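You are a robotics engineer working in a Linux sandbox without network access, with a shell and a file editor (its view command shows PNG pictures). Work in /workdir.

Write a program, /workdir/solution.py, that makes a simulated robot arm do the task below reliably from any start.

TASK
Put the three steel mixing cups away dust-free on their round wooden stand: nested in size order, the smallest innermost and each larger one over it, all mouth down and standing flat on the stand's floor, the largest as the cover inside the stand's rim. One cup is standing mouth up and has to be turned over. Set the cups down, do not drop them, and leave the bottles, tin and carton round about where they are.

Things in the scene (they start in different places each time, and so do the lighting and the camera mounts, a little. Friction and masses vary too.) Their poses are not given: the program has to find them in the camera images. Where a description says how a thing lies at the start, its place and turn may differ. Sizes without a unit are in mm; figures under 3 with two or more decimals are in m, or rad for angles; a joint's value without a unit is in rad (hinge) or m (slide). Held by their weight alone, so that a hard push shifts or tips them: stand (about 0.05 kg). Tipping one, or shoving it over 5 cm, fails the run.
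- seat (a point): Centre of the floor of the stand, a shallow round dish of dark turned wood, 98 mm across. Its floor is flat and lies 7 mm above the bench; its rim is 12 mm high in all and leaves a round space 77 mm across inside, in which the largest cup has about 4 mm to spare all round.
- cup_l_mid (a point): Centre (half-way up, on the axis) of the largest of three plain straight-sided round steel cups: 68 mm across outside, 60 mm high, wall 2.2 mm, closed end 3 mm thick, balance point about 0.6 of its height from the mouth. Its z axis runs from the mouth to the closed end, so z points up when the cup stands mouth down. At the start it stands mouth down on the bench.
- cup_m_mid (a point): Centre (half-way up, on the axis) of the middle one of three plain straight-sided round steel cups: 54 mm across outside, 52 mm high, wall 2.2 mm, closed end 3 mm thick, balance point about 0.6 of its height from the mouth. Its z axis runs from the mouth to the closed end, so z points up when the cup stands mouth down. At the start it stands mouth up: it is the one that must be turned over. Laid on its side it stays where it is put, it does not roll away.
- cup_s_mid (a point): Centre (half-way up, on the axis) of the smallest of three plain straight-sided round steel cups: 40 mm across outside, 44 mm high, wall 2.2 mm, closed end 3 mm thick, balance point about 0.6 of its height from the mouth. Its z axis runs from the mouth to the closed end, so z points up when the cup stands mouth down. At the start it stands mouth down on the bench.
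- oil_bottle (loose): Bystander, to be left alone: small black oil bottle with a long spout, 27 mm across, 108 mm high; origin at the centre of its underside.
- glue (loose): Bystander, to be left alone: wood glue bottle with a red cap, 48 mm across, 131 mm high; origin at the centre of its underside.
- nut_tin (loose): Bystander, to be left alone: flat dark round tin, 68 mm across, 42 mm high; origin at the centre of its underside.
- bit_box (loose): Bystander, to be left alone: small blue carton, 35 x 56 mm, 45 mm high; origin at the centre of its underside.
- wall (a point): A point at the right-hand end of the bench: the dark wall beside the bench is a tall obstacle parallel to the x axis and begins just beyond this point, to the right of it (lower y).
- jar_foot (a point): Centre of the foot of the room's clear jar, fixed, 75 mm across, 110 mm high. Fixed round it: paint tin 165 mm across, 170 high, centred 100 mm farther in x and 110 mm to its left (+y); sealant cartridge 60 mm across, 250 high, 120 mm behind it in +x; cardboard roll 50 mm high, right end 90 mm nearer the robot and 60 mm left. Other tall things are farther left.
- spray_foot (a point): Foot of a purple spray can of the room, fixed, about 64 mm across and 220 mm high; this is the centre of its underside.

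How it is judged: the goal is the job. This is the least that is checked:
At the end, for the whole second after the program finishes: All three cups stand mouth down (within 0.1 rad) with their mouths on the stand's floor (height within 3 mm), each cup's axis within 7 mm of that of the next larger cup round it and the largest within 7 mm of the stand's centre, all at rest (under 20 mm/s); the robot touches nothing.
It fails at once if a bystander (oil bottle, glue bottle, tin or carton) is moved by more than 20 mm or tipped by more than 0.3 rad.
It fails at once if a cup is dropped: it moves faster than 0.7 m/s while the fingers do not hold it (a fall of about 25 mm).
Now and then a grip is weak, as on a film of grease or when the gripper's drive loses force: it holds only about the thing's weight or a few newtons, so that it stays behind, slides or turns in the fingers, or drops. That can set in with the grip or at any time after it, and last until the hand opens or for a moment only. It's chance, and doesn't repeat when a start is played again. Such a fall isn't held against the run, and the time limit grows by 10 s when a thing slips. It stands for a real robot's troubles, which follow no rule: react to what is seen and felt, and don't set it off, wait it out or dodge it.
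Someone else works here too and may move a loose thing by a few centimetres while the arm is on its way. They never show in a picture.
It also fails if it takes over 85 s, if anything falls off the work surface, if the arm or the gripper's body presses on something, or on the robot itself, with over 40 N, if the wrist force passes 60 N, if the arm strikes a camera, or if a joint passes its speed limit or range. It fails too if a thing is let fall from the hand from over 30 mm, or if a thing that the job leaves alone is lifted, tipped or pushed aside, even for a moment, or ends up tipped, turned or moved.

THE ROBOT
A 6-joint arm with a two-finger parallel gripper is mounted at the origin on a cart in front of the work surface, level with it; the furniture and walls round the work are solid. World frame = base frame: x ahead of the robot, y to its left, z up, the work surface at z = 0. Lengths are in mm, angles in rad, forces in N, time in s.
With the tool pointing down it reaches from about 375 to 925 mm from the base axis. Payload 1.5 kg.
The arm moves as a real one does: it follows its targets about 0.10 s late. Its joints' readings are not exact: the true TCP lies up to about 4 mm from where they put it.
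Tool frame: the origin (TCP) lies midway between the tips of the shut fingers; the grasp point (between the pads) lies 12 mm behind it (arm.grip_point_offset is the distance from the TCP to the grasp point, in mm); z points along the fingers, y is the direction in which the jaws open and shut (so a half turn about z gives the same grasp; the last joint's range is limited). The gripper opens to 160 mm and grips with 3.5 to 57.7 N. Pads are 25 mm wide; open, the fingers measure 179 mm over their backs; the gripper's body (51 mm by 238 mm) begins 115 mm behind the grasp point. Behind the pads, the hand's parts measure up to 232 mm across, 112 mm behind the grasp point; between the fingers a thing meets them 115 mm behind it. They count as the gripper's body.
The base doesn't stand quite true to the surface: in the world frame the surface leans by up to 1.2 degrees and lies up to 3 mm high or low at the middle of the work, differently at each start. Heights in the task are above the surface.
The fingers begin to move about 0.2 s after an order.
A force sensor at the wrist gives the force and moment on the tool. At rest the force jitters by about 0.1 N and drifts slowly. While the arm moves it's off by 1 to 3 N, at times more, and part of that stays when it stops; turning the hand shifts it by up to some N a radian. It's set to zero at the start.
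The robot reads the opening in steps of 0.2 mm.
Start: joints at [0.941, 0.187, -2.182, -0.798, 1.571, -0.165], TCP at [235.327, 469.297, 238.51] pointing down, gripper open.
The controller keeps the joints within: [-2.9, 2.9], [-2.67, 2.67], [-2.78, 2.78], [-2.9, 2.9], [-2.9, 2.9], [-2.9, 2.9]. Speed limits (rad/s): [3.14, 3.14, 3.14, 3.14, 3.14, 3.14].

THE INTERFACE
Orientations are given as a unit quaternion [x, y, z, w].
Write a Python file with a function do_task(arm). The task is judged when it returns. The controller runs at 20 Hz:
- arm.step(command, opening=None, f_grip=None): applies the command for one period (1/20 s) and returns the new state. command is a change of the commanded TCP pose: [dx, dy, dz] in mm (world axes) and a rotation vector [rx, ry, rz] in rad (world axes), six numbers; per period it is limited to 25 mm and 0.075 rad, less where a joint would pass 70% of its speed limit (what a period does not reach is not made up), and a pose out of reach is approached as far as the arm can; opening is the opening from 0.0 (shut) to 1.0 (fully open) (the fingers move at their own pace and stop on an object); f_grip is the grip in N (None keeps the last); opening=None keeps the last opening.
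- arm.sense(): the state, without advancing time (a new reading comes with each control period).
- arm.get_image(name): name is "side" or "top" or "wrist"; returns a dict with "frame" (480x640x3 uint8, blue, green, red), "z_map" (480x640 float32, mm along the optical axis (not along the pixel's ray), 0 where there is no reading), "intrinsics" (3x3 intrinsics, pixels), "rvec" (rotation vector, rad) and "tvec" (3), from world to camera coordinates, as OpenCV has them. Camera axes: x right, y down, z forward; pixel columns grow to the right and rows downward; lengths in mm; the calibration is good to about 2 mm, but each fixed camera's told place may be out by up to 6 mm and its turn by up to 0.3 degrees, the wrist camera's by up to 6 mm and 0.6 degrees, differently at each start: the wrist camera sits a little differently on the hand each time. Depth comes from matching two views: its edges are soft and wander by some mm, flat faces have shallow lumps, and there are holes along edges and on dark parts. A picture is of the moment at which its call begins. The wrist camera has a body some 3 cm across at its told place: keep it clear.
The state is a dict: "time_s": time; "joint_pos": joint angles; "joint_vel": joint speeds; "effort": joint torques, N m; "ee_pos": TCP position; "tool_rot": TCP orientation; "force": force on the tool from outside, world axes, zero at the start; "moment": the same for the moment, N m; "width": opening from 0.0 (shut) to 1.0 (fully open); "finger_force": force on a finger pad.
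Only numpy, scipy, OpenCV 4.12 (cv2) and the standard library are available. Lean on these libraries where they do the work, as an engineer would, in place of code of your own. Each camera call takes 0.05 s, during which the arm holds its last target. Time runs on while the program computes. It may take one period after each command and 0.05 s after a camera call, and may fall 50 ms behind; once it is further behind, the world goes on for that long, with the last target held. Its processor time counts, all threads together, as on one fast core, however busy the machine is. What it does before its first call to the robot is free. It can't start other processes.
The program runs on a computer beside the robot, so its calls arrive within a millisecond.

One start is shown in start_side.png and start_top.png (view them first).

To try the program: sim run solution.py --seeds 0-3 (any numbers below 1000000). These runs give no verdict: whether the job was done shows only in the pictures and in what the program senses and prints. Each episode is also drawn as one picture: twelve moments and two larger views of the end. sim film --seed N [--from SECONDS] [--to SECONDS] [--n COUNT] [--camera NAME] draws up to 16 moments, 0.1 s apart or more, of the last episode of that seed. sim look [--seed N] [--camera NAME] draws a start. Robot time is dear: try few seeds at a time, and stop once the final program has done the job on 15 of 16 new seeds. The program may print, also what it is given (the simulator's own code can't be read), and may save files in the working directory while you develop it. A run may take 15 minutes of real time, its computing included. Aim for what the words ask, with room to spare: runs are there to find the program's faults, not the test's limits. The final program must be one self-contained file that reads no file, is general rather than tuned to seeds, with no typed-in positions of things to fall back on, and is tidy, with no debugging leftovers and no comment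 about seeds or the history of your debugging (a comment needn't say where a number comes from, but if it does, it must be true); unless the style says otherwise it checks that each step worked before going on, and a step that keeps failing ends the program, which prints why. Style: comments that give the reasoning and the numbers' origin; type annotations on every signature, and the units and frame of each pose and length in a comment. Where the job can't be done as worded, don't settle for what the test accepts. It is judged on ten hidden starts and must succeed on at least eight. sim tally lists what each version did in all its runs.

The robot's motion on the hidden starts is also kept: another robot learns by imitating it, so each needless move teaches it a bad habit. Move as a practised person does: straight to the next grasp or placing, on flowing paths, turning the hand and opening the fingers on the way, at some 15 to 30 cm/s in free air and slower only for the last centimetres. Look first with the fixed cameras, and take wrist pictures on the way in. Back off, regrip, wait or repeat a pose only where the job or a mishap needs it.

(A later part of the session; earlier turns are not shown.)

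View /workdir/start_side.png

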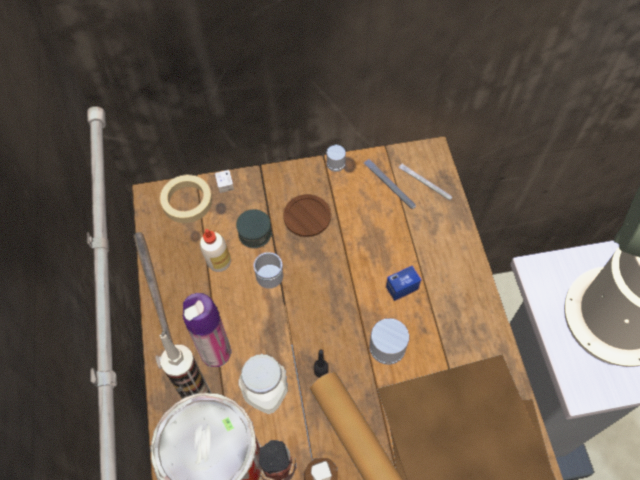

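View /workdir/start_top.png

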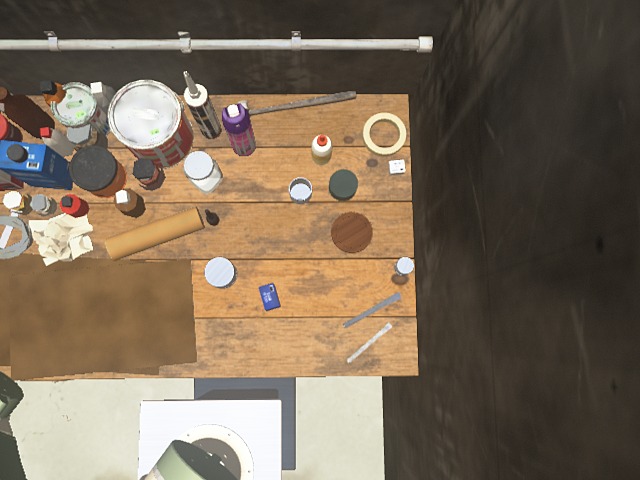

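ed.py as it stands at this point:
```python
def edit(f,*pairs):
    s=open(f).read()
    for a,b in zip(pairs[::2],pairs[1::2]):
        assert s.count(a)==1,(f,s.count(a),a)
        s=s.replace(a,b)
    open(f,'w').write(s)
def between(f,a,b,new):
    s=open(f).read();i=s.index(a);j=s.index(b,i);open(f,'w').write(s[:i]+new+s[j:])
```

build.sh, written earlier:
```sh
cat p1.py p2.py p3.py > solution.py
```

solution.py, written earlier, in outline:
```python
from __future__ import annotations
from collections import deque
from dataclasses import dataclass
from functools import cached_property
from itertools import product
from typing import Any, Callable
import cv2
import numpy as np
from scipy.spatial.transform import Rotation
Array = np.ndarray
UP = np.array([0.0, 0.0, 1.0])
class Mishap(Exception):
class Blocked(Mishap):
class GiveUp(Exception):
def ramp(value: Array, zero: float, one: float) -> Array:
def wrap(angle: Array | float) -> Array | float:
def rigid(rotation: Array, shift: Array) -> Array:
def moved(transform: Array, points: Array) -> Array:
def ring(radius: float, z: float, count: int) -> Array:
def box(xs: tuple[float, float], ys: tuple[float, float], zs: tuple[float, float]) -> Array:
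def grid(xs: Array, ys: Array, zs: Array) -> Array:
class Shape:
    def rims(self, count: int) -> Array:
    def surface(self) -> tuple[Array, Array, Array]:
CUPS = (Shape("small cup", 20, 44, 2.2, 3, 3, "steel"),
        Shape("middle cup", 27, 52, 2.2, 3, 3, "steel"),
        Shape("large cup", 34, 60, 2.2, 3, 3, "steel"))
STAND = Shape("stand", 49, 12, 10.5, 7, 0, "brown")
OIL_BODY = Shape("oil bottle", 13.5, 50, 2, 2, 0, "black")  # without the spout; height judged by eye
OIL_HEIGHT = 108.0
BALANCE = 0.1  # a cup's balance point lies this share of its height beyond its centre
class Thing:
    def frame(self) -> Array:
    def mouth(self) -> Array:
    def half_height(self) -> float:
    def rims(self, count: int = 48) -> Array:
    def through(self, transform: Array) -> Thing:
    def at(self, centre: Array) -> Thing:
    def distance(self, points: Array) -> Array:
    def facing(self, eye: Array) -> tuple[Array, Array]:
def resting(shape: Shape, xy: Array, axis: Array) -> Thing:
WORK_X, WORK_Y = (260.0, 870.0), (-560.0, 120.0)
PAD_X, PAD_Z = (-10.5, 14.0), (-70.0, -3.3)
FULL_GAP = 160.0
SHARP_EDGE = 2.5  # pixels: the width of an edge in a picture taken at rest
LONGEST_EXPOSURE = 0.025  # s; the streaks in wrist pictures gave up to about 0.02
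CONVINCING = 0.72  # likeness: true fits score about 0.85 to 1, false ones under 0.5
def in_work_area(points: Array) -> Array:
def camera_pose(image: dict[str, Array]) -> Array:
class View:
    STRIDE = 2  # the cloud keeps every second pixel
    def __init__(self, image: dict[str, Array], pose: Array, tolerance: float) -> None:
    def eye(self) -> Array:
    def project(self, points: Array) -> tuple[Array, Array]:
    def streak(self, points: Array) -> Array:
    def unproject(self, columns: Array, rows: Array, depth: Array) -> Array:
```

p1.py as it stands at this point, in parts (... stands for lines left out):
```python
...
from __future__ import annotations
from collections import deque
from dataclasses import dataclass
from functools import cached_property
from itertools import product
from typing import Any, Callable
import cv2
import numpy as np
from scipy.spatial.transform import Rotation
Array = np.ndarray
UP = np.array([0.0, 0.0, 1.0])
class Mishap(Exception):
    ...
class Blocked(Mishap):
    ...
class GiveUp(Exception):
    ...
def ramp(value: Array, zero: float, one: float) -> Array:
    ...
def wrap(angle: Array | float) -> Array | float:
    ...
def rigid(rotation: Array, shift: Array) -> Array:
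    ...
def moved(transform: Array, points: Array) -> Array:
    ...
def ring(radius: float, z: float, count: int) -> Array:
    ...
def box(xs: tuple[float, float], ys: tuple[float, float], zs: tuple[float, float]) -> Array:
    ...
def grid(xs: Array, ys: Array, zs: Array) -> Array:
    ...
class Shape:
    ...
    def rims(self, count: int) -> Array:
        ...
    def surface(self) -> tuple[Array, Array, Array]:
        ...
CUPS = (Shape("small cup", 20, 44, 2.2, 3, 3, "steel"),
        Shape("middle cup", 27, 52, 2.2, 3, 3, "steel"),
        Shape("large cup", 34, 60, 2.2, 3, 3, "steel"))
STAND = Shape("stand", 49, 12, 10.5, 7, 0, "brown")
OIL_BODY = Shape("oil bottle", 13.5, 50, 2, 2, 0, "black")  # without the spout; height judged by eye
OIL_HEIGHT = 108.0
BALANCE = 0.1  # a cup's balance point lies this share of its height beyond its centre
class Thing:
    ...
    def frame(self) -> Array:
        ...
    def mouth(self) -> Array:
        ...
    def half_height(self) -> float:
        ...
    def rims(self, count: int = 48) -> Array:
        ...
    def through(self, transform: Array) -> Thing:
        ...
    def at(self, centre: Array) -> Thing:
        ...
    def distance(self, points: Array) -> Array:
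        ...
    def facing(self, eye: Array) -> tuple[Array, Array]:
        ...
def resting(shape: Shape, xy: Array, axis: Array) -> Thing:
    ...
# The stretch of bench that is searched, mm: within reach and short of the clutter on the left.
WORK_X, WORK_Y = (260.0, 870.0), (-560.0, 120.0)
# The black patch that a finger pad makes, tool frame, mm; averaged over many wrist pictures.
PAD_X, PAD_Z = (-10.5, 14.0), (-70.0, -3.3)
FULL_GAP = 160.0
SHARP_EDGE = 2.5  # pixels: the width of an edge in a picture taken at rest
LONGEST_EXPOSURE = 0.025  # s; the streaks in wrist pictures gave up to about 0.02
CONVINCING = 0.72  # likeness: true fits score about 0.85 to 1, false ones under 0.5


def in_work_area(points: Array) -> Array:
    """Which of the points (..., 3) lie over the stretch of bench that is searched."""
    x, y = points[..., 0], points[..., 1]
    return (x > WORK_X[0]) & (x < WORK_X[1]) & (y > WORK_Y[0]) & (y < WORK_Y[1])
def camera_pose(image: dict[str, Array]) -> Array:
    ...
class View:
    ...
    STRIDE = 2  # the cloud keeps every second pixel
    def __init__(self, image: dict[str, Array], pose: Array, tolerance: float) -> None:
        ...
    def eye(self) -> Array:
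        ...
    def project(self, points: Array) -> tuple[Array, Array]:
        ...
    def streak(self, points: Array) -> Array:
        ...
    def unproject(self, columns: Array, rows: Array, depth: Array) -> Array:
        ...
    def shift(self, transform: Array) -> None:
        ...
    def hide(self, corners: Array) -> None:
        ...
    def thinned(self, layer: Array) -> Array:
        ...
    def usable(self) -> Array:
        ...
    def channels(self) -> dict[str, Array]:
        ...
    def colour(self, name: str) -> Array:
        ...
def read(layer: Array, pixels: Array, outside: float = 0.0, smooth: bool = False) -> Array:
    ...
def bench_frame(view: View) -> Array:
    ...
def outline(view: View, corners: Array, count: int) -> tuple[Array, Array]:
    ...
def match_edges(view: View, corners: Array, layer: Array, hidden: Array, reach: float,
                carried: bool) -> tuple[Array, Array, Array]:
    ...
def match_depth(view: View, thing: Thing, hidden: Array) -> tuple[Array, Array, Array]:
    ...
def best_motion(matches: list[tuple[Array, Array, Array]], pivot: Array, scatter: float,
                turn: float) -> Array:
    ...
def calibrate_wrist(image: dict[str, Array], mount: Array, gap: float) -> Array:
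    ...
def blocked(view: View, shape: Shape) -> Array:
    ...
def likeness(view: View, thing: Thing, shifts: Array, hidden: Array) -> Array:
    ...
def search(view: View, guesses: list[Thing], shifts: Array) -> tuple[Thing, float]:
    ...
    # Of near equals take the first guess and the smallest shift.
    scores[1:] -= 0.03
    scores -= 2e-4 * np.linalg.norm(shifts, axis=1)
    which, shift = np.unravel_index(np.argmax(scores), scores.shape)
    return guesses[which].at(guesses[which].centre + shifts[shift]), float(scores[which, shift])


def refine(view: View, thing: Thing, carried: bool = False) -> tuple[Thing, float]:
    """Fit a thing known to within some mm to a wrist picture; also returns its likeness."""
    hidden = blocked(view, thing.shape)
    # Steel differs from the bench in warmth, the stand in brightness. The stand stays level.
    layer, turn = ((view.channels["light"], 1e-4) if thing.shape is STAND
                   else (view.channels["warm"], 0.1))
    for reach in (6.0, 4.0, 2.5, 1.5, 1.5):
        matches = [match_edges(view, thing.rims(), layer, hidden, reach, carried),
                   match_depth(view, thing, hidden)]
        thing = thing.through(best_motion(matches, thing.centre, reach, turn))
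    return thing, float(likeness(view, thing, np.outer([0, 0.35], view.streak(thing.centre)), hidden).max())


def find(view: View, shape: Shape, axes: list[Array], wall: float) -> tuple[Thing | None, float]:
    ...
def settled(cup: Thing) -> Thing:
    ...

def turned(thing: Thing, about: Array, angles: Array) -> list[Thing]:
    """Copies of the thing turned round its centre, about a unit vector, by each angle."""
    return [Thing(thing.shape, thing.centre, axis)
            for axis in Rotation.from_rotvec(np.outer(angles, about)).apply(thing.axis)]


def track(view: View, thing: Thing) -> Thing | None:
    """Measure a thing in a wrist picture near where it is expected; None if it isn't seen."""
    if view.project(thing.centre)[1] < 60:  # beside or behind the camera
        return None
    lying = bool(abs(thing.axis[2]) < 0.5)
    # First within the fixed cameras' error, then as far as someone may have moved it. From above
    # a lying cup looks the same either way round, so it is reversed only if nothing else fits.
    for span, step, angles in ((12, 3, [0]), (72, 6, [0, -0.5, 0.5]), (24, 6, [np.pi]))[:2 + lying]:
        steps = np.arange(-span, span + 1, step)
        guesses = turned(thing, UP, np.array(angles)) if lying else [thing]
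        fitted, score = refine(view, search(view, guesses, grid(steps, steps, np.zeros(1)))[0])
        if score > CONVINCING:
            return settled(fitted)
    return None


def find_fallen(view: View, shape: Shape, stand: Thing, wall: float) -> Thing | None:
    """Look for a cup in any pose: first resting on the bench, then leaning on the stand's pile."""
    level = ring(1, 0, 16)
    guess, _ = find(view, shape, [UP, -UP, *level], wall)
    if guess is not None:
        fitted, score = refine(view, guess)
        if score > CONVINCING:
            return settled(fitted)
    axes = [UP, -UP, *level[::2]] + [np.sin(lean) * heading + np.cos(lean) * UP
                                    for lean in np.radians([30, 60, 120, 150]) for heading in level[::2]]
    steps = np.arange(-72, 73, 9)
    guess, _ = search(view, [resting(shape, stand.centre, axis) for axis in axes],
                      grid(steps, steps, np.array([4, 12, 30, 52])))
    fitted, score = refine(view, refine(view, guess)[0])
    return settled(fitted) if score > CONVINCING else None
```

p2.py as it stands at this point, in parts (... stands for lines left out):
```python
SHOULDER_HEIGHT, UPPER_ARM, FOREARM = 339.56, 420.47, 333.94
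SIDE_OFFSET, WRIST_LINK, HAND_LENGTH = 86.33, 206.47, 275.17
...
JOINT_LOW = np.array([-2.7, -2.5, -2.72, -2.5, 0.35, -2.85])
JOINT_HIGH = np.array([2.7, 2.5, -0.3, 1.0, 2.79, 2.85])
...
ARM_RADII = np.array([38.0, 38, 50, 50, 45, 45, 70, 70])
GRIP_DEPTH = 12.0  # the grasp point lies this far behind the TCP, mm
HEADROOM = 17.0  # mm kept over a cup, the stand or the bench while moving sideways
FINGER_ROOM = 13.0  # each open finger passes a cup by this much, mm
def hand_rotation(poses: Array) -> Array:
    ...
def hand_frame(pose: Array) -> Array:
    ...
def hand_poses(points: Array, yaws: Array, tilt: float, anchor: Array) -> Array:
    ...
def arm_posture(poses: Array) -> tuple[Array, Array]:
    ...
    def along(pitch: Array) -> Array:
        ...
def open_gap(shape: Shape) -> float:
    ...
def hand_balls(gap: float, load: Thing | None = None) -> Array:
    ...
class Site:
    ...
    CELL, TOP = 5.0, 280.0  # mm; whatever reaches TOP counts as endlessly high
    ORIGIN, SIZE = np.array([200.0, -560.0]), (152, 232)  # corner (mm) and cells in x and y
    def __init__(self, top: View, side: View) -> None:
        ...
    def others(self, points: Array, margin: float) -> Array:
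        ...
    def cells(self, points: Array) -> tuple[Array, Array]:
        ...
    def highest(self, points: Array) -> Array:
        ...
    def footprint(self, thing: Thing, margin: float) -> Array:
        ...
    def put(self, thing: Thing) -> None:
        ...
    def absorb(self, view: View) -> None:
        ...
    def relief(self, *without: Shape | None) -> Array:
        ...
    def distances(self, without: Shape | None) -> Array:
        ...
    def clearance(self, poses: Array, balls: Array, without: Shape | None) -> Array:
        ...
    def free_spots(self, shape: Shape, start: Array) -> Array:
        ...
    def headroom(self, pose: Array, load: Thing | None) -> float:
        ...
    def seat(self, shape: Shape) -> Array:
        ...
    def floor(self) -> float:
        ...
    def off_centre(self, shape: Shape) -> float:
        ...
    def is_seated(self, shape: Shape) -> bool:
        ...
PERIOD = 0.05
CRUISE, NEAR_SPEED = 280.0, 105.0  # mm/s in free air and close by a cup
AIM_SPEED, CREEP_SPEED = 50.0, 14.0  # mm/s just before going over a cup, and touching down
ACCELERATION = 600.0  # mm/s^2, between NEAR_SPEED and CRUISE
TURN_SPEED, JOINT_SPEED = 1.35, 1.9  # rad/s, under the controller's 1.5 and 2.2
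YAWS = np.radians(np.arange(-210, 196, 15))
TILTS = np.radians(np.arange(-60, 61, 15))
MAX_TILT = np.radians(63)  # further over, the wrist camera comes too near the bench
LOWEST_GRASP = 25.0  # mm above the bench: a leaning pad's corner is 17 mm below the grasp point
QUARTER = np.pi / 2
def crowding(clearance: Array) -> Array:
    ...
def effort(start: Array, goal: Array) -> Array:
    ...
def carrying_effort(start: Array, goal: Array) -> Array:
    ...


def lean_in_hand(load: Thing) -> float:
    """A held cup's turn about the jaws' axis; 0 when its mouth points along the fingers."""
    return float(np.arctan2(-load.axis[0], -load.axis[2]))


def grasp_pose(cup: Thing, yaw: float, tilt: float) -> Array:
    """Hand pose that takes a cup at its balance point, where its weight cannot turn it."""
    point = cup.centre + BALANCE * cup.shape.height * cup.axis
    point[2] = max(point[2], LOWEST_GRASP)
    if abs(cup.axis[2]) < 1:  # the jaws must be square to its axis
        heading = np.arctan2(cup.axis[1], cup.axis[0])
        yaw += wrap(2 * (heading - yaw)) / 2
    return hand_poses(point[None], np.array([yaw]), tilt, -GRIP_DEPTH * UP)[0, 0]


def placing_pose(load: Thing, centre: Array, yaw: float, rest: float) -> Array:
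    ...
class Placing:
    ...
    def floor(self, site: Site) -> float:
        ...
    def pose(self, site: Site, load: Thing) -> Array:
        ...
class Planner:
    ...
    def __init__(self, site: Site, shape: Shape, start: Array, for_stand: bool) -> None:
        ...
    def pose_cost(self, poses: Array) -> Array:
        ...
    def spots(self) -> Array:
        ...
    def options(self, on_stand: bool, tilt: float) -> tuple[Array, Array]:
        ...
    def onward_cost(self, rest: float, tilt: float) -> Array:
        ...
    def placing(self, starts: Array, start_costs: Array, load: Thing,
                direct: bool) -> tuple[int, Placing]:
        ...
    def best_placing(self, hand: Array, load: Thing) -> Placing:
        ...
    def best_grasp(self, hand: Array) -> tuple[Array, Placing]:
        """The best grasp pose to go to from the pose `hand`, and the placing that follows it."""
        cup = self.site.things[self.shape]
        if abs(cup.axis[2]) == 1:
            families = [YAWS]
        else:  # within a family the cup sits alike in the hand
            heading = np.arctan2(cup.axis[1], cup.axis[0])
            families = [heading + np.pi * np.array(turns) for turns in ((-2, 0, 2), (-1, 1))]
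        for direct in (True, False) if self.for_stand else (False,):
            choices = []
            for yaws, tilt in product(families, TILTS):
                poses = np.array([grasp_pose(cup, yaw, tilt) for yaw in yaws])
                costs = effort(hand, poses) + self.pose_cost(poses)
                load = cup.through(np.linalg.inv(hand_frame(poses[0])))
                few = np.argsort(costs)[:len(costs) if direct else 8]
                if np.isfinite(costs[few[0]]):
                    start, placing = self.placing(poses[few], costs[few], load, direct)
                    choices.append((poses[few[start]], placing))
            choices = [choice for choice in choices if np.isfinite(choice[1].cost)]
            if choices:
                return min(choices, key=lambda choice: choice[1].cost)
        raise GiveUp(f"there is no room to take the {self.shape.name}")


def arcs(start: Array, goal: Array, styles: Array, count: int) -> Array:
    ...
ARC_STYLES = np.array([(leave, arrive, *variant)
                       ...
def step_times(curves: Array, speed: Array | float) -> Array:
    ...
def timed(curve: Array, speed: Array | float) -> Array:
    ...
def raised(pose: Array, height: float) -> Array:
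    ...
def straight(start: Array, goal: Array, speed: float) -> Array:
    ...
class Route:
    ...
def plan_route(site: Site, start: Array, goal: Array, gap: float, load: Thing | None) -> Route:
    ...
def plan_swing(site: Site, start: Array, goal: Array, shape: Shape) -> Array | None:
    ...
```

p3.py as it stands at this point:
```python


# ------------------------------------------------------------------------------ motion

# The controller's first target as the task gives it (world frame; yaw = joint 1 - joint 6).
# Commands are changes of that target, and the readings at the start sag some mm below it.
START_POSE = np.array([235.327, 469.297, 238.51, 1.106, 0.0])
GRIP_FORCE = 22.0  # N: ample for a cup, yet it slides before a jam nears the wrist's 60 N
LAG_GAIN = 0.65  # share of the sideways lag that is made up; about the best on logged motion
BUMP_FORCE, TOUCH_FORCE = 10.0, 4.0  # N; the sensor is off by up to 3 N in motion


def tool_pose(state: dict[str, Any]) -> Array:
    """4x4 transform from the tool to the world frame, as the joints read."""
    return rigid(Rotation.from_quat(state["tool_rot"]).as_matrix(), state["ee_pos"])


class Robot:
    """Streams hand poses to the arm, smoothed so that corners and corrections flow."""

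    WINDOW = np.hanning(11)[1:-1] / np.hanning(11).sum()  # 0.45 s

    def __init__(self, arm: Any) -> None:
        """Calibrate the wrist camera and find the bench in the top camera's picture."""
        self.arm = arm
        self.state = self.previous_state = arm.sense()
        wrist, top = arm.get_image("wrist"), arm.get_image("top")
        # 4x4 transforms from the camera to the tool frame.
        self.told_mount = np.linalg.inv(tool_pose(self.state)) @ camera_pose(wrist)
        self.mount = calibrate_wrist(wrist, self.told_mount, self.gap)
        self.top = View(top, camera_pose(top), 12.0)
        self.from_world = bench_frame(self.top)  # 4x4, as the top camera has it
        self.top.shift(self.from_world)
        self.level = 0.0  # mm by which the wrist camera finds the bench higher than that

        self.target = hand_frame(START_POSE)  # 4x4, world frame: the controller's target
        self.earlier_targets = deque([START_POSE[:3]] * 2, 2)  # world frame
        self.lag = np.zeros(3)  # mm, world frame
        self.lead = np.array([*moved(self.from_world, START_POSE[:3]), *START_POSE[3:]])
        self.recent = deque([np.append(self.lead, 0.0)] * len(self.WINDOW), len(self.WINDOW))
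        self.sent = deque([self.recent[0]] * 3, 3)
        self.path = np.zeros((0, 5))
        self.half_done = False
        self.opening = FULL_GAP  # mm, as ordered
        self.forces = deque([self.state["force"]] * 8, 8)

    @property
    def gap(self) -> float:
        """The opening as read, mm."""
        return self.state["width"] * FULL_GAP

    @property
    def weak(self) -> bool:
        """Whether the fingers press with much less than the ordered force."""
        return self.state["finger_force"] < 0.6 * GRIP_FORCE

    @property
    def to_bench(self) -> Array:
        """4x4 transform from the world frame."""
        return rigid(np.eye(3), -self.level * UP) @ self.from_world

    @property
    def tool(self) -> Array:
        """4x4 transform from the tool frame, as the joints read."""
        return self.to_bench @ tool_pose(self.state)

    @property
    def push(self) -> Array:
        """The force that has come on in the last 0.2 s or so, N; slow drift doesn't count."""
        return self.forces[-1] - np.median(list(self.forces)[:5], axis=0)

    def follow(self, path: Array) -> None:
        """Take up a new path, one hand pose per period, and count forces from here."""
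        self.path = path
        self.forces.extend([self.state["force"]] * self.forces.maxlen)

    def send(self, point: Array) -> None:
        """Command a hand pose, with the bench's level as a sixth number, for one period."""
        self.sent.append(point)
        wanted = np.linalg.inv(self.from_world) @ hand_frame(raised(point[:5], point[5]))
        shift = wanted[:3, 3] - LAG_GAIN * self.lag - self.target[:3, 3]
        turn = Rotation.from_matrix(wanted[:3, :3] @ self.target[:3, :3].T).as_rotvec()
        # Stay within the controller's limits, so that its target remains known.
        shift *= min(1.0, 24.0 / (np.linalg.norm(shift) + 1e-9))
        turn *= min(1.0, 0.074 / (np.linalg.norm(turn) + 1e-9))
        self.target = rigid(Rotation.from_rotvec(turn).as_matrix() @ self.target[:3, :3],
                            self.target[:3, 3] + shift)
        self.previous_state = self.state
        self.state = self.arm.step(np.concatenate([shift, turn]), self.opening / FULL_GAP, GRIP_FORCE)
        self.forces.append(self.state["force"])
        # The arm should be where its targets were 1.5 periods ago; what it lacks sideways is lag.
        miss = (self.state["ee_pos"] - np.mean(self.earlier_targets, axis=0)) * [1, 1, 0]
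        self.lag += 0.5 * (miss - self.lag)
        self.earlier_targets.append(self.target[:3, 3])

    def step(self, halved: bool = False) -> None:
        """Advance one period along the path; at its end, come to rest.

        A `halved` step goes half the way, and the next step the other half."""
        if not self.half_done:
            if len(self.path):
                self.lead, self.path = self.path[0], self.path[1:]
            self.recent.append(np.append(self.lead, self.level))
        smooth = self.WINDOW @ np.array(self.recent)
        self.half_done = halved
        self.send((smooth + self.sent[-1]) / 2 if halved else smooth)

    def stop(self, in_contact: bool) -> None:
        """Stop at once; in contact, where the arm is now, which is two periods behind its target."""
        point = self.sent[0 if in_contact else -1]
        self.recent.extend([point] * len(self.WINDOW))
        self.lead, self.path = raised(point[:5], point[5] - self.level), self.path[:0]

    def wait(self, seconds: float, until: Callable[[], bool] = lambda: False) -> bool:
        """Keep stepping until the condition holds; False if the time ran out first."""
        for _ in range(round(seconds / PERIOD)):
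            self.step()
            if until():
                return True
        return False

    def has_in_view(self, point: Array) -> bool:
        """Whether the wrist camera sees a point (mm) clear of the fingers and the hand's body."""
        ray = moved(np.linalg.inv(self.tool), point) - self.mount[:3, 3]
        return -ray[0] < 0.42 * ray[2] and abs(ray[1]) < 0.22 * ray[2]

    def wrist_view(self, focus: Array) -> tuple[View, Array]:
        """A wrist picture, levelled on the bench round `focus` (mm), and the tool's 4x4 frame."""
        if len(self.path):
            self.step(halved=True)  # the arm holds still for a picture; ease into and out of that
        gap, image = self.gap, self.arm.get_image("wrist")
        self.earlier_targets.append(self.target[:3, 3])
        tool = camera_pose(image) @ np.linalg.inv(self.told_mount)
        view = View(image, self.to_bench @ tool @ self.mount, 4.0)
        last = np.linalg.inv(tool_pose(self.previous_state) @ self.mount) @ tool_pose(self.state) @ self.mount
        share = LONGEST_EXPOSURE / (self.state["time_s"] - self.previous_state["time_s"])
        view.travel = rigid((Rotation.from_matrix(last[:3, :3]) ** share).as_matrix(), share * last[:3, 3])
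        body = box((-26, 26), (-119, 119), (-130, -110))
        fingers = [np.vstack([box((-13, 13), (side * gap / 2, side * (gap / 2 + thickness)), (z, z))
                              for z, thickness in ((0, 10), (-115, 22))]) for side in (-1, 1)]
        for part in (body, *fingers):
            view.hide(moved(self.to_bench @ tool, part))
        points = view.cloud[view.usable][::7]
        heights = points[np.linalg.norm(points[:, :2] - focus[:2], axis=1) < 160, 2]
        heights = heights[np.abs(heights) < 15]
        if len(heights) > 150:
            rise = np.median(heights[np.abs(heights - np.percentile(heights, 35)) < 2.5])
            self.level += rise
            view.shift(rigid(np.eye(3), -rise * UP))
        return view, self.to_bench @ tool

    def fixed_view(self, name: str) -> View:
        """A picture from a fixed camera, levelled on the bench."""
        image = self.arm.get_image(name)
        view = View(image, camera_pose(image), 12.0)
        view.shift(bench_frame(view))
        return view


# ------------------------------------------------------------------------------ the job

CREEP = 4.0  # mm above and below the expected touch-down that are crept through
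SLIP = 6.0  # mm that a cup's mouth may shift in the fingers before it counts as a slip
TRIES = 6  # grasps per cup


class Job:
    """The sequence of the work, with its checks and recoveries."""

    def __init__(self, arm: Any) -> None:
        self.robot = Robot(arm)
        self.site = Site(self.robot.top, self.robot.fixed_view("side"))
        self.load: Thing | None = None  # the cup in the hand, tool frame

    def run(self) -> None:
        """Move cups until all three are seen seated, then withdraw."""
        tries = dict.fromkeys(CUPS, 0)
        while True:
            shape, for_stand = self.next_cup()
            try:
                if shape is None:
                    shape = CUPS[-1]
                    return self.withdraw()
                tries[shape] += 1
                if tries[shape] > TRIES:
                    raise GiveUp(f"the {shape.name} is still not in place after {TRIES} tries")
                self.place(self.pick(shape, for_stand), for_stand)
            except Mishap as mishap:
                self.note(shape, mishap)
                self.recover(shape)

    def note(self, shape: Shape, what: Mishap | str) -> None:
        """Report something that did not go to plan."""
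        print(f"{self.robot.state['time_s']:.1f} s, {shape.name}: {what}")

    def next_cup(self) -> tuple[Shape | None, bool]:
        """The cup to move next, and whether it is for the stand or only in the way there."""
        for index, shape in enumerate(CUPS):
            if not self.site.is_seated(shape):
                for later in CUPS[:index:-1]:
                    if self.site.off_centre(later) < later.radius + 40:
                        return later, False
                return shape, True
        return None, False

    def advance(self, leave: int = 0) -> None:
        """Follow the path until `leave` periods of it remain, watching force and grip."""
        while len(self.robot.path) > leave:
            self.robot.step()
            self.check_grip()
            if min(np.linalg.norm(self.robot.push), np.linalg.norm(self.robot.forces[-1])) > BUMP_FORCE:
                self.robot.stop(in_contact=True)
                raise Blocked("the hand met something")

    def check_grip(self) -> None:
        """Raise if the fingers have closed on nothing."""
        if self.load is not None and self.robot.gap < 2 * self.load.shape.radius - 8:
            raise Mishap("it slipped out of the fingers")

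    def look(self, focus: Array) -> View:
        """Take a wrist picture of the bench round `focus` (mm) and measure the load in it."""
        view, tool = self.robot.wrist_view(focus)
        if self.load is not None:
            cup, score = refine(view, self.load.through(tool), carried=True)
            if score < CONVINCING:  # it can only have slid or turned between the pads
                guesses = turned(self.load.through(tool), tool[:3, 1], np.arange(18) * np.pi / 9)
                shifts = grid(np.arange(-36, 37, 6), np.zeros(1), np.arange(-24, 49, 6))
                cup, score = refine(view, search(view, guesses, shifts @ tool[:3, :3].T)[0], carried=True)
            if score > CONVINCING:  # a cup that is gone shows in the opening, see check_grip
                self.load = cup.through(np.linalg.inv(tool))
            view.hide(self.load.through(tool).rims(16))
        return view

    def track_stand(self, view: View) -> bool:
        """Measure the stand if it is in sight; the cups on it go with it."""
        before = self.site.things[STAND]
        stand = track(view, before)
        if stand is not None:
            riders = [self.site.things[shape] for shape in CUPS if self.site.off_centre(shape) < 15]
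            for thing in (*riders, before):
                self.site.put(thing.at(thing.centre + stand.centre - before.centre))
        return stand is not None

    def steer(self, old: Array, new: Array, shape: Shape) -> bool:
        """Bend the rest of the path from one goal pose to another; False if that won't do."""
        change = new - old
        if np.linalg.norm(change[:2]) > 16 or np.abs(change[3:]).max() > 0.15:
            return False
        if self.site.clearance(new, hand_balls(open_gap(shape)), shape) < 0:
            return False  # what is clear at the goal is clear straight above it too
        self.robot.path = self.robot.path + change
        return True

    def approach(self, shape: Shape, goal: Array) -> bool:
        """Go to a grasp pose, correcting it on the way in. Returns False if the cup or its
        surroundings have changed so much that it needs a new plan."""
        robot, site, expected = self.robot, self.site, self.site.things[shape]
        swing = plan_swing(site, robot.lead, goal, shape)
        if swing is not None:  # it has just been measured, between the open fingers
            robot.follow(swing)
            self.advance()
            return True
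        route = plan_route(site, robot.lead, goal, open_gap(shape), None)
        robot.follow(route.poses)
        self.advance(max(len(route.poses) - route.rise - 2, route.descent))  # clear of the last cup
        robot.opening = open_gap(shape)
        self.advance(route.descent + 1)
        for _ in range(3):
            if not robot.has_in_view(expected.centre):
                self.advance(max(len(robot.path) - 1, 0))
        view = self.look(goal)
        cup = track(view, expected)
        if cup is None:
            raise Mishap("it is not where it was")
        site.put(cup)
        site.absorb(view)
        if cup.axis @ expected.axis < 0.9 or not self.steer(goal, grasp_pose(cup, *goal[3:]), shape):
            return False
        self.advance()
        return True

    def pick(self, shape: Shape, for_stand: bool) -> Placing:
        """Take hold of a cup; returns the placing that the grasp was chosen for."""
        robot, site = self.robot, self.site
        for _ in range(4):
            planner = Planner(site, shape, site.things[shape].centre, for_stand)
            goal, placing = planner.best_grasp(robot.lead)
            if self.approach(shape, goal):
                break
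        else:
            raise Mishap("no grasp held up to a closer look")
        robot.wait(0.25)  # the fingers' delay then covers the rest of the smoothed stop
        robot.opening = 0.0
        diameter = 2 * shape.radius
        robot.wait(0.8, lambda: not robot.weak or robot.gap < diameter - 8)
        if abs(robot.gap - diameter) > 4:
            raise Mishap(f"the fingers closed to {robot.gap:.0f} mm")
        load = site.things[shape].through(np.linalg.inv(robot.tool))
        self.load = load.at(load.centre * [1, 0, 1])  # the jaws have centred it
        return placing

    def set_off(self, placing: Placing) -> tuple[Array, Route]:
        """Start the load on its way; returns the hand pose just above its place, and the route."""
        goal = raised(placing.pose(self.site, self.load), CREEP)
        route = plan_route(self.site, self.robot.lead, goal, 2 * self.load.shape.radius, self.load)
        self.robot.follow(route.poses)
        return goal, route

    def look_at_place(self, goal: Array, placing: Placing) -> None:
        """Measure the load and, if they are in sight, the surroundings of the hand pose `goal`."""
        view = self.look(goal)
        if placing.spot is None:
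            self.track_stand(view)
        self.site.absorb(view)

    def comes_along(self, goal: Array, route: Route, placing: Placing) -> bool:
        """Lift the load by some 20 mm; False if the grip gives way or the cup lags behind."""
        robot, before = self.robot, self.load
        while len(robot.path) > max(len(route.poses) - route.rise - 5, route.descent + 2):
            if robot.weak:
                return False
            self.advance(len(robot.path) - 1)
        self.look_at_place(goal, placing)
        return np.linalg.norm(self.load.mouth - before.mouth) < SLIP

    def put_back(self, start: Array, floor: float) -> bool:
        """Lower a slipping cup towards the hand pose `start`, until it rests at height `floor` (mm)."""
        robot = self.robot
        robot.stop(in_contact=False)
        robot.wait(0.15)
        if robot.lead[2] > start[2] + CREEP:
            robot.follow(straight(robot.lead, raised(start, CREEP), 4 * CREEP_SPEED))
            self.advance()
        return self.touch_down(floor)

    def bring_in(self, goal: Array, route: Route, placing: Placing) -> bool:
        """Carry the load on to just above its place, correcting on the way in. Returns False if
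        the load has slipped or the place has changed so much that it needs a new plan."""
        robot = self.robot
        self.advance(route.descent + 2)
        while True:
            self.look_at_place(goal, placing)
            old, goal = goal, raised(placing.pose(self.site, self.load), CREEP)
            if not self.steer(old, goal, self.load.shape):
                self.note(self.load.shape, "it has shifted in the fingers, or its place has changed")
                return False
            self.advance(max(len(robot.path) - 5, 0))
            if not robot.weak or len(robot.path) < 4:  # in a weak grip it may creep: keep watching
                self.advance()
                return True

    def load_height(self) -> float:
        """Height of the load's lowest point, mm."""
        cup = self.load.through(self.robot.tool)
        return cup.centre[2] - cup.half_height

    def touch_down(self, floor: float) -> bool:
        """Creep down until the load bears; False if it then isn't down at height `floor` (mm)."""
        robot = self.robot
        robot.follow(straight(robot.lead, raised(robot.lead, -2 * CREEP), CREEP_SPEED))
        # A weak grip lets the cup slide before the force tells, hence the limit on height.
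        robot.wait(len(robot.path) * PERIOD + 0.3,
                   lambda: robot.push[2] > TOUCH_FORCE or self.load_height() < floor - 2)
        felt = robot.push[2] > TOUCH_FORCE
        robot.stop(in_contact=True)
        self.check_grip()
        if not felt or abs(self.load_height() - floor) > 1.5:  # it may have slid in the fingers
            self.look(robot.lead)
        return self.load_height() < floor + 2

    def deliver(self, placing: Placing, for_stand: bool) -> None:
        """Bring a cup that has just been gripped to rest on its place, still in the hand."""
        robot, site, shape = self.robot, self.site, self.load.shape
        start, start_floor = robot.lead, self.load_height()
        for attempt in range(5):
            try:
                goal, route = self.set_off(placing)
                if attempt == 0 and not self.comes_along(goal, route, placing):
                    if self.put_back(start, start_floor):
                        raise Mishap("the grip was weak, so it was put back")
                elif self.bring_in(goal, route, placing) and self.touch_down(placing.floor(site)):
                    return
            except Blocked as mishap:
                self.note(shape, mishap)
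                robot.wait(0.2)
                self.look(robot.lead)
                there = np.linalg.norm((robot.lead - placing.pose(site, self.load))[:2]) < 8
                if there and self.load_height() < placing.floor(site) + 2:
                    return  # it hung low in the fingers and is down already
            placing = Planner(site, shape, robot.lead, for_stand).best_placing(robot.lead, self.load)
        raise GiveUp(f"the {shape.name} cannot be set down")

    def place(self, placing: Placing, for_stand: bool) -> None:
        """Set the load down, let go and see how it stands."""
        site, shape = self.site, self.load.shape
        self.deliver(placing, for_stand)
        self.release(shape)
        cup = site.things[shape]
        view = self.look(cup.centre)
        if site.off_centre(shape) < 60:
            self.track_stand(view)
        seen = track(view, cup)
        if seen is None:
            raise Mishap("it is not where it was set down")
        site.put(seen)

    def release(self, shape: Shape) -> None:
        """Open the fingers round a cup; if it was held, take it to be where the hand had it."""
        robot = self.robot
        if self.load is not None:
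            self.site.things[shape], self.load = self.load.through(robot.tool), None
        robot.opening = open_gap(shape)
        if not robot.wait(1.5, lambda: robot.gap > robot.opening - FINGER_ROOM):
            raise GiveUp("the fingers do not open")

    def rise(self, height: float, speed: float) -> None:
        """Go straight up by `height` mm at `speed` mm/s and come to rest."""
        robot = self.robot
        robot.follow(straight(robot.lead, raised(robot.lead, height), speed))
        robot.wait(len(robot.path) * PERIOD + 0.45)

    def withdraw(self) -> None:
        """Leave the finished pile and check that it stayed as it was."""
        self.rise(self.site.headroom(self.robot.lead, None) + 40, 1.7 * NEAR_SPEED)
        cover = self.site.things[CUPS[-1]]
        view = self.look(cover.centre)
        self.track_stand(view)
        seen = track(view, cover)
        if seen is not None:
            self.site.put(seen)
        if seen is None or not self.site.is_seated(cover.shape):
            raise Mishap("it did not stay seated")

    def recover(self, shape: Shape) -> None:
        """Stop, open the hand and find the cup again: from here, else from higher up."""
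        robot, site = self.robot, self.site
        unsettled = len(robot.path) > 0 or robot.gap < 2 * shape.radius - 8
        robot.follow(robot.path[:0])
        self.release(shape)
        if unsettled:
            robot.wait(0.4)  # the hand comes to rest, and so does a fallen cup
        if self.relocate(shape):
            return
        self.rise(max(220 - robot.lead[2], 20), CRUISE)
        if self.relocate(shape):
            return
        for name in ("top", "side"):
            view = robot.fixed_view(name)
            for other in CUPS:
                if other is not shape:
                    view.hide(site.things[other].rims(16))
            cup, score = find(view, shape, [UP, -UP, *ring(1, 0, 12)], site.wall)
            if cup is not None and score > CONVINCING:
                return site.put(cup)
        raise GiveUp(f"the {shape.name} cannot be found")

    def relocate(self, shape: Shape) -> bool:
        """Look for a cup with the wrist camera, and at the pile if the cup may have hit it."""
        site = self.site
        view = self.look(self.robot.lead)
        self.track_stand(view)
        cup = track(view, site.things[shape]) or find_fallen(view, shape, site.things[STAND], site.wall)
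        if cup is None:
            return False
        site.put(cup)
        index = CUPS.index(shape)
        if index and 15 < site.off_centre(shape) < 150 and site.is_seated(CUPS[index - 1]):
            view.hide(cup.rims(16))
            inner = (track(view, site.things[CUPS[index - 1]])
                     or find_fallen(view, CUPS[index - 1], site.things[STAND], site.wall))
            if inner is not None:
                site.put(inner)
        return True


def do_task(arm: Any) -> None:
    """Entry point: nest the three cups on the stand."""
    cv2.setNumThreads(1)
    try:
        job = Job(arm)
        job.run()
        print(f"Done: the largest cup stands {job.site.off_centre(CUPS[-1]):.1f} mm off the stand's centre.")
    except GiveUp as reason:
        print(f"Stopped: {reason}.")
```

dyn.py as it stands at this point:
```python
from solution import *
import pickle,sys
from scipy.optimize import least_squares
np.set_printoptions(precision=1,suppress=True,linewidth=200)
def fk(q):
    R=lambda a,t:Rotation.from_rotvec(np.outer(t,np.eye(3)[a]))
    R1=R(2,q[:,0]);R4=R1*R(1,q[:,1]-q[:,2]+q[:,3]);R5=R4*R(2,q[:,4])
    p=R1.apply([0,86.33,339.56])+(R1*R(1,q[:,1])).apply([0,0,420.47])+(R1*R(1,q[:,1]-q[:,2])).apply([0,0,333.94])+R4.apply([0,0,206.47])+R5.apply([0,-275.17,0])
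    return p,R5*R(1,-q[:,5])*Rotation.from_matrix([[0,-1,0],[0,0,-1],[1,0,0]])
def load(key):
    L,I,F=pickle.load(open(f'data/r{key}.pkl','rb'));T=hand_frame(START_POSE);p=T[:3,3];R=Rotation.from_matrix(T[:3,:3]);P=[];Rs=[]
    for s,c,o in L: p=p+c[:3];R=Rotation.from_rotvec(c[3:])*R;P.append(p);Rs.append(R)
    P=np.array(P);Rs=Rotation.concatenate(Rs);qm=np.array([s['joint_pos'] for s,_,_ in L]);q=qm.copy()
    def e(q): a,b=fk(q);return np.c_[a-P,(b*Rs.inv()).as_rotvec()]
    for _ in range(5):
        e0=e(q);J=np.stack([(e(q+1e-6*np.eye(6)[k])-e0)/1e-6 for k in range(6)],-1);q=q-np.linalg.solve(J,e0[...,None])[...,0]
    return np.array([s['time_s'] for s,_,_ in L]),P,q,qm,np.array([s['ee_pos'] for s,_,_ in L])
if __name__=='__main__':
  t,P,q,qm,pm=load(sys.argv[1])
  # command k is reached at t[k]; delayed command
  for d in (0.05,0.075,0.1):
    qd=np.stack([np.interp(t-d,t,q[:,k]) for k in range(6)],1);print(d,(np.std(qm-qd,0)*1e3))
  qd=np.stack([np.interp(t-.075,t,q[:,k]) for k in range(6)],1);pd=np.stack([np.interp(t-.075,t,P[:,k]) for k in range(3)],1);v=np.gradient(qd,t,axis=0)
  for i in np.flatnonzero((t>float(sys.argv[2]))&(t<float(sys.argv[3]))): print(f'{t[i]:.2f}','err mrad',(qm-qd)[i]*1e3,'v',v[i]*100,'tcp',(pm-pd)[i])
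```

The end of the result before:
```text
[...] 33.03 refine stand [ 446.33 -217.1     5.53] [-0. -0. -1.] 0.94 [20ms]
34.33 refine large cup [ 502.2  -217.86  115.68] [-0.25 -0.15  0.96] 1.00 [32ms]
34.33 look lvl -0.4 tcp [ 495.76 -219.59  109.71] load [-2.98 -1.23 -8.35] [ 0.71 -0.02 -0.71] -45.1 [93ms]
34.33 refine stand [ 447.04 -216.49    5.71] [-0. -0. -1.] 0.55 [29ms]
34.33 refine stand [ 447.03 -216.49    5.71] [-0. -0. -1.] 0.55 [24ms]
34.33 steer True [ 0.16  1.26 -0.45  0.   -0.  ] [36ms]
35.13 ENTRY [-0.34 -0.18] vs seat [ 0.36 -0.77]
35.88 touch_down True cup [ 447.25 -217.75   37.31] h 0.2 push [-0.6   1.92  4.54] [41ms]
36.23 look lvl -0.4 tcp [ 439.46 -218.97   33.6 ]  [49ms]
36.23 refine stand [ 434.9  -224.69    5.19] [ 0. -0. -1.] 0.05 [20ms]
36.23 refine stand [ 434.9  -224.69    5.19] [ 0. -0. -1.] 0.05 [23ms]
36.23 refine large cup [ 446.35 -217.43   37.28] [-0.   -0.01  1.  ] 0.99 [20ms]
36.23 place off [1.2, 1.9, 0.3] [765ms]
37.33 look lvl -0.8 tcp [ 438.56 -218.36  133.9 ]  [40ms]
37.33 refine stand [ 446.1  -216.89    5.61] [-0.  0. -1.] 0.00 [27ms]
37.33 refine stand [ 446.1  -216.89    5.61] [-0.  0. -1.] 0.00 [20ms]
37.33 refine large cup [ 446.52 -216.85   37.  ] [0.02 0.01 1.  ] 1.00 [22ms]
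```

```bash
cd /workdir && cat > wk.py <<'E'
import pickle,sys,glob,numpy as np
for f in sys.argv[1:] or glob.glob('data/r*.pkl'):
  L=pickle.load(open(f,'rb'))[0];seg=None
  for s,c,o in L+[(None,None,1)]:
    if o==0:
      seg=seg or [];seg.append(s)
    elif seg:
      ff=np.array([x['finger_force'] for x in seg]);w=np.array([x['width']*160 for x in seg]);i=np.argmax(ff>3)
      if (ff[i+3:]<19).any(): print(f[6:13],f"{seg[i]['time_s']:.1f} w{w[i+1]:.0f}-{w[-1]:.0f}",' '.join(f'{x:.0f}' for x in ff[i::2]))
      seg=None
E
python3 wk.py; sim tally | tail -30
```

```text
1603278 4.7 w40-40 22 22 22 22 22 22 22 22 22 22 22 22 22 11 11 11 11 11 11 11 11 11 11
1603278 10.4 w54-27 22 22 7 4 4 4 3
1559103 5.2 w40-39 22 22 17 15 15 15 15 15 15
1559103 6.7 w33-1 7 28 7
1614136 10.6 w59-37 0 0 0
1615505 3.9 w40-39 22 22 14 13 13 13 13 13 13 13 13 13 13 13
1615505 12.5 w53-54 22 22 7 4 4 4 4 4 4 4 4 4 4
1606441 21.7 w67-67 22 22 19 22 22 22 22 22 22 22 22 22 22 22 22 22 22 22 22 22 22 22 22 22 22
1567777 22.1 w73-51 0 0 0
1542203 21.6 w67-67 22 22 10 8 8 8 8 8 8 8 8
version 1, grab.py: 1 runs, on seeds 0; peak wrist force 0 N, highest fall 0 mm, largest shift of a thing to be left alone 4 mm
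version 2, explore.py: 1 runs, on seeds 0; peak wrist force 1 N, highest fall 0 mm, largest shift of a thing to be left alone 4 mm
version 3, grab.py: 15 runs, on seeds 1-15; peak wrist force 0 N, highest fall 0 mm, largest shift of a thing to be left alone 4 mm
version 4, dev.py: 1 runs, on seeds 0; peak wrist force 11 N, highest fall 0 mm, largest shift of a thing to be left alone 4 mm
version 5, dev.py: 1 runs, on seeds 0; peak wrist force 12 N, highest fall 0 mm, largest shift of a thing to be left alone 4 mm
version 6, dev.py: 4 runs, on seeds 1-4; peak wrist force 33 N, highest fall 16 mm, largest shift of a thing to be left alone 4 mm
version 7, stall.py: 1 runs, on seeds 0; peak wrist force 7 N, highest fall 0 mm, largest shift of a thing to be left alone 4 mm
version 8, dev.py: 6 runs, on seeds 5-10; peak wrist force 25 N, highest fall 0 mm, largest shift of a thing to be left alone 4 mm
version 9, dev.py: 6 runs, on seeds 7-12; peak wrist force 24 N, highest fall 0 mm, largest shift of a thing to be left alone 4 mm
version 10, blur.py: 1 runs, on seeds 11; peak wrist force 3 N, highest fall 0 mm, largest shift of a thing to be left alone 4 mm
version 11, devsab.py: 4 runs, on seeds 9-12; peak wrist force 58 N, highest fall 36 mm, largest shift of a thing to be left alone 4 mm
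The program as it stands hasn't run.
```

```bash
cd /workdir && python3 - <<'E'
from ed import *
edit('p1.py','''def refine(view''','''def right_way_round(view: View, cup: Thing) -> Thing:
    """Reverse a cup if its near end is not the one supposed; the outline hardly tells them apart."""
    side = np.sign((view.eye - cup.centre) @ cup.axis)  # 1 if the closed end should be the near one
    patch = moved(cup.frame, ring(0.25 * cup.shape.radius, side * cup.shape.height / 2, 12))
    ray = view.eye - patch.mean(axis=0)
    pixels, expected = view.project(patch)
    depth = read(view.depth, pixels)
    hollow = (depth - expected)[(depth > 0) & (read(view.hidden, pixels, 1) == 0)]
    if side * ray @ cup.axis < 0.3 * np.linalg.norm(ray) or len(hollow) < 6:  # too slant to tell
        return cup
    wrong = np.median(hollow) > 11 if side > 0 else abs(np.median(hollow)) < 4
    return Thing(cup.shape, cup.centre, -cup.axis) if wrong else cup


def refine(view''',
'''    return thing, float(likeness(view, thing, np.outer([0, 0.35], view.streak(thing.centre)), hidden).max())''',
'''    if thing.shape is not STAND:
        thing = right_way_round(view, thing)
    shifts = np.outer([0, 0.35], view.streak(thing.centre))  # a blurred thing seems to lag
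    return thing, float(likeness(view, thing, shifts, hidden).max())''',
'CONVINCING = 0.72  # likeness: true fits score about 0.85 to 1, false ones under 0.5',
'''# Likeness: true fits mostly score over 0.85 and empty places under 0.5, but a cup fitted in a
# wrong pose can reach 0.8.
CONVINCING, CERTAIN = 0.72, 0.9''')
between('p1.py','def track(','\0' if 0 else 'def find_fallen','''def track(view: View, thing: Thing, least: float = CONVINCING) -> Thing | None:
    """Measure a thing in a wrist picture near where it is expected; None if no fit reaches the
    likeness `least`."""
    if view.project(thing.centre)[1] < 60:  # beside or behind the camera
        return None
    # First within the fixed cameras' error, then as far as someone may have moved it.
    for span, step, angles in ((12, 3, [0]), (72, 6, [0, -0.5, 0.5])):
        steps = np.arange(-span, span + 1, step)
        guesses = turned(thing, UP, np.array(angles)) if abs(thing.axis[2]) < 0.5 else [thing]
        fitted, score = refine(view, search(view, guesses, grid(steps, steps, np.zeros(1)))[0])
        if score > least:
            return settled(fitted)
    return None


''')
s=open('p1.py').read();s=s[:s.index('def find_fallen')]+'''def find_fallen(view: View, last: Thing, stand: Thing, wall: float) -> Thing | None:
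    """Look for a cup in any pose: as it `last` was, resting on the bench left of y = `wall` (mm),
    or leaning on the stand's pile."""
    cup = track(view, last, CERTAIN)
    if cup is not None:
        return cup
    level, steps = ring(1, 0, 16), np.arange(-72, 73, 9)
    guesses = [last, find(view, last.shape, [UP, -UP, *level], wall)[0] or last]
    for lean in np.radians([0, 30, 60, 90]):
        axes = np.sin(lean) * level[::2] + np.cos(lean) * UP if lean else UP[None]
        guesses.append(search(view, [resting(last.shape, stand.centre, axis) for axis in (*axes, *-axes)],
                              grid(steps, steps, np.array([3, 10, 30, 52])))[0])
    cup, score = max((refine(view, refine(view, guess)[0]) for guess in guesses), key=lambda fit: fit[1])
    return settled(cup) if score > CONVINCING else None
''';open('p1.py','w').write(s)
edit('p2.py','''def grasp_pose(cup: Thing, yaw: float, tilt: float) -> Array:''','''def grasp_pose(site: Site, shape: Shape, yaw: float, tilt: float) -> Array:''',
'''    point = cup.centre + BALANCE * cup.shape.height * cup.axis
    point[2] = max(point[2], LOWEST_GRASP)
''','''    cup = site.things[shape]
    point = cup.centre + BALANCE * shape.height * cup.axis
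    over_stand = site.off_centre(shape) < STAND.radius + shape.radius + 30
    point[2] = max(point[2], LOWEST_GRASP + over_stand * STAND.base)
''','grasp_pose(cup, yaw, tilt) for yaw','grasp_pose(self.site, self.shape, yaw, tilt) for yaw')
edit('p3.py','grasp_pose(cup, *goal[3:])','grasp_pose(site, shape, *goal[3:])',
'''        """Raise if the fingers have closed on nothing."""
        if self.load is not None and self.robot.gap < 2 * self.load.shape.radius - 8:
''','''        """Stop and raise if the fingers are closing on nothing; the cup may lie in their way."""
        if self.load is not None and self.robot.gap < 2 * self.load.shape.radius - GAP_ERROR:
            self.robot.stop(in_contact=False)
''',
'TRIES = 6 ','GAP_ERROR = 3.5  # mm by which the opening on a cup may differ from its diameter\nTRIES = 6 ',
'robot.gap < diameter - 8)','robot.gap < diameter - GAP_ERROR)','abs(robot.gap - diameter) > 4:','abs(robot.gap - diameter) > GAP_ERROR:',
'robot.gap < 2 * shape.radius - 8\n','robot.gap < 2 * shape.radius - GAP_ERROR\n',
'''            placing = Planner(site, shape, robot.lead, for_stand).best_placing(robot.lead, self.load)
''','''            for_stand &= attempt < 2  # after three failures there, put it aside and look at the pile
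            placing = Planner(site, shape, robot.lead, for_stand).best_placing(robot.lead, self.load)
''')
between('p3.py','''        if self.relocate(shape):
            return
        self.rise(''','def do_task','''        if not self.relocate(shape):
            self.rise(max(220 - robot.lead[2], 20), CRUISE)
            if not self.relocate(shape):
                raise GiveUp(f"the {shape.name} cannot be found")

    def relocate(self, shape: Shape) -> bool:
        """Look for a cup, and at the pile if the cup may have hit it."""
        site = self.site
        view = self.look(self.robot.lead)
        self.track_stand(view)
        cup = (find_fallen(view, site.things[shape], site.things[STAND], site.wall)
               or self.find_from_afar(shape, "top") or self.find_from_afar(shape, "side"))
        if cup is None:
            return False
        site.put(cup)
        index = CUPS.index(shape)
        if index and 15 < site.off_centre(shape) < 150 and site.is_seated(CUPS[index - 1]):
            view.hide(cup.rims(16))
            inner = find_fallen(view, site.things[CUPS[index - 1]], site.things[STAND], site.wall)
            if inner is not None:
                site.put(inner)
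        return True

    def find_from_afar(self, shape: Shape, camera: str) -> Thing | None:
        """Look for a cup on the bench with a fixed camera."""
        view = self.robot.fixed_view(camera)
        for other in CUPS:
            if other is not shape:
                view.hide(self.site.things[other].rims(16))
        cup, score = find(view, shape, [UP, -UP, *ring(1, 0, 12)], self.site.wall)
        return cup if score > CONVINCING else None


''')
E
sh build.sh
cat > t11.py <<'E'
import solution as N, pickle,sys,numpy as np
from solution import *
np.set_printoptions(precision=2,suppress=True,linewidth=200)
rows=[]
for key in sys.argv[1:]:
  L,I,fits=pickle.load(open(f'data/r{key}.pkl','rb'))
  for i,pose,rims,score in fits:
    n,st,im=I[i]
    a,c=rims[:48].mean(0),rims[96:].mean(0);h=np.linalg.norm(c-a)
    k=int(np.argmin([abs(s.height-h) for s in (*CUPS,STAND)]))
    if k==3 or score<.72: continue
    v=View(im,pose,4.);cup=Thing(CUPS[k],(a+c)/2,(c-a)/h)
    f=right_way_round(v,cup) is not cup;r=Thing(cup.shape,cup.centre,-cup.axis);g=right_way_round(v,r) is not r
    d=v.eye-cup.centre;cos=d@cup.axis/np.linalg.norm(d)
    rows.append((f,g))
    if f or not g: print(key,f"{st['time_s']:.1f} k{k} cos {cos:.2f} score {score:.2f} flipped {f} restored {g}")
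print(len(rows),np.sum(rows,0))
E
python3 t11.py $(cat keys)
```

```text
1579865 15.5 k1 cos 0.24 score 1.00 flipped False restored False
1579865 16.2 k1 cos 0.39 score 1.00 flipped False restored False
1579865 19.7 k1 cos -0.24 score 1.00 flipped False restored False
1579865 22.5 k1 cos 0.41 score 1.00 flipped False restored False
1624165 9.8 k1 cos -0.41 score 1.00 flipped False restored False
1624165 10.8 k1 cos -0.40 score 1.00 flipped False restored False
1624165 11.1 k1 cos -0.39 score 1.00 flipped False restored False
1624165 11.5 k1 cos -0.40 score 1.00 flipped False restored False
1624165 12.7 k1 cos -0.41 score 1.00 flipped False restored False
1593693 9.2 k1 cos -0.39 score 1.00 flipped False restored False
1593693 10.5 k1 cos -0.40 score 1.00 flipped False restored False
1593693 11.7 k1 cos -0.38 score 0.95 flipped False restored False
1593693 12.5 k1 cos 0.18 score 1.00 flipped False restored False
1606441 14.7 k1 cos -0.27 score 0.94 flipped False restored False
1577226 2.9 k0 cos 0.96 score 1.00 flipped False restored False
1577226 9.8 k1 cos -0.40 score 1.00 flipped False restored False
1577226 10.9 k1 cos -0.40 score 1.00 flipped False restored False
1577226 12.3 k1 cos -0.40 score 1.00 flipped False restored False
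1599851 18.1 k1 cos 0.41 score 1.00 flipped False restored False
1614136 9.8 k1 cos -0.40 score 1.00 flipped False restored False
1614136 10.8 k1 cos 0.23 score 0.90 flipped False restored False
1614136 11.9 k1 cos 0.27 score 1.00 flipped False restored False
1614136 12.8 k1 cos 0.32 score 1.00 flipped False restored False
1614136 14.4 k1 cos 0.44 score 0.88 flipped True restored False
1614136 16.1 k1 cos 0.44 score 0.83 flipped True restored False
1614136 17.6 k1 cos 0.43 score 0.91 flipped True restored False
1614136 19.2 k1 cos 0.39 score 1.00 flipped False restored False
1611705 10.8 k1 cos -0.41 score 1.00 flipped False restored False
1611705 11.8 k1 cos -0.40 score 1.00 flipped False restored False
1611705 13.1 k1 cos -0.40 score 1.00 flipped False restored False
1559103 14.7 k0 cos -0.30 score 0.98 flipped False restored False
1559103 14.7 k0 cos -0.30 score 0.98 flipped False restored False
1567777 10.3 k1 cos -0.42 score 1.00 flipped False restored False
1567777 11.3 k1 cos -0.40 score 1.00 flipped False restored False
1567777 12.7 k1 cos -0.40 score 1.00 flipped False restored False
1567777 28.1 k2 cos -0.40 score 1.00 flipped False restored False
1567777 29.3 k2 cos -0.39 score 1.00 flipped False restored False
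1567777 30.7 k2 cos -0.39 score 1.00 flipped False restored False
241 [  3 203]
```

```bash
cd /workdir && sed -i 's/cup.axis < 0.3 \* np.linalg.norm(ray)/cup.axis < 0.2 * np.linalg.norm(ray)/' p1.py && sh build.sh && python3 t11.py $(cat keys); cat dev.py sab.py > devsab.py; sim run devsab.py --seeds 9-11
```

```text
1579865 15.5 k1 cos 0.24 score 1.00 flipped False restored False
1579865 16.2 k1 cos 0.39 score 1.00 flipped True restored False
1579865 19.7 k1 cos -0.24 score 1.00 flipped False restored False
1593693 12.5 k1 cos 0.18 score 1.00 flipped False restored False
1606441 14.7 k1 cos -0.27 score 0.94 flipped False restored False
1577226 2.9 k0 cos 0.96 score 1.00 flipped False restored False
1614136 10.8 k1 cos 0.23 score 0.90 flipped False restored False
1614136 11.9 k1 cos 0.27 score 1.00 flipped False restored False
1614136 12.8 k1 cos 0.32 score 1.00 flipped True restored False
1614136 14.4 k1 cos 0.44 score 0.88 flipped True restored False
1614136 16.1 k1 cos 0.44 score 0.83 flipped True restored False
1614136 17.6 k1 cos 0.43 score 0.91 flipped True restored False
1614136 19.2 k1 cos 0.39 score 1.00 flipped True restored False
241 [  6 228]
seed 9: ran (33.46 s, 0.31 s of it while the program computed)
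  peaks (forces smoothed over 0.04 s; joint_speed as a share of its limit): {'wrist_N': 18.88, 'joint_speed': 0.62}; upsets: ['cup_l was moved 22 mm at 3.1 s']
  printed:
    10.8 s, middle cup: it has shifted in the fingers, or its place has changed
    10.9 s, middle cup: it slipped out of the fingers
    16.0 s, middle cup: it has shifted in the fingers, or its place has changed
    Done: the largest cup stands 1.8 mm off the stand's centre.
    key 1614136
seed 10: ran (19.86 s, 0.61 s of it while the program computed)
  peaks (forces smoothed over 0.04 s; joint_speed as a share of its limit): {'wrist_N': 31.55, 'joint_speed': 0.6}
  printed:
    16.9 s, middle cup: it has shifted in the fingers, or its place has changed
    17.0 s, middle cup: it slipped out of the fingers
    Stopped: there is no room to take the middle cup.
    key 1611705
seed 11: stopped at 6.87 s: the force at the wrist passed 60 N (6.87 s, 0.17 s of it while the program computed)
  peaks (forces smoothed over 0.04 s; joint_speed as a share of its limit): {'wrist_N': 65.07, 'joint_speed': 0.27}
  printed:
    6.8 s, small cup: it slipped out of the fingers
seed 9 drawn, picture: /workdir/pics/film_44_9.png
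seed 10 drawn, picture: /workdir/pics/film_44_10.png
seed 11 drawn, picture: /workdir/pics/film_44_11.png
3 run
```

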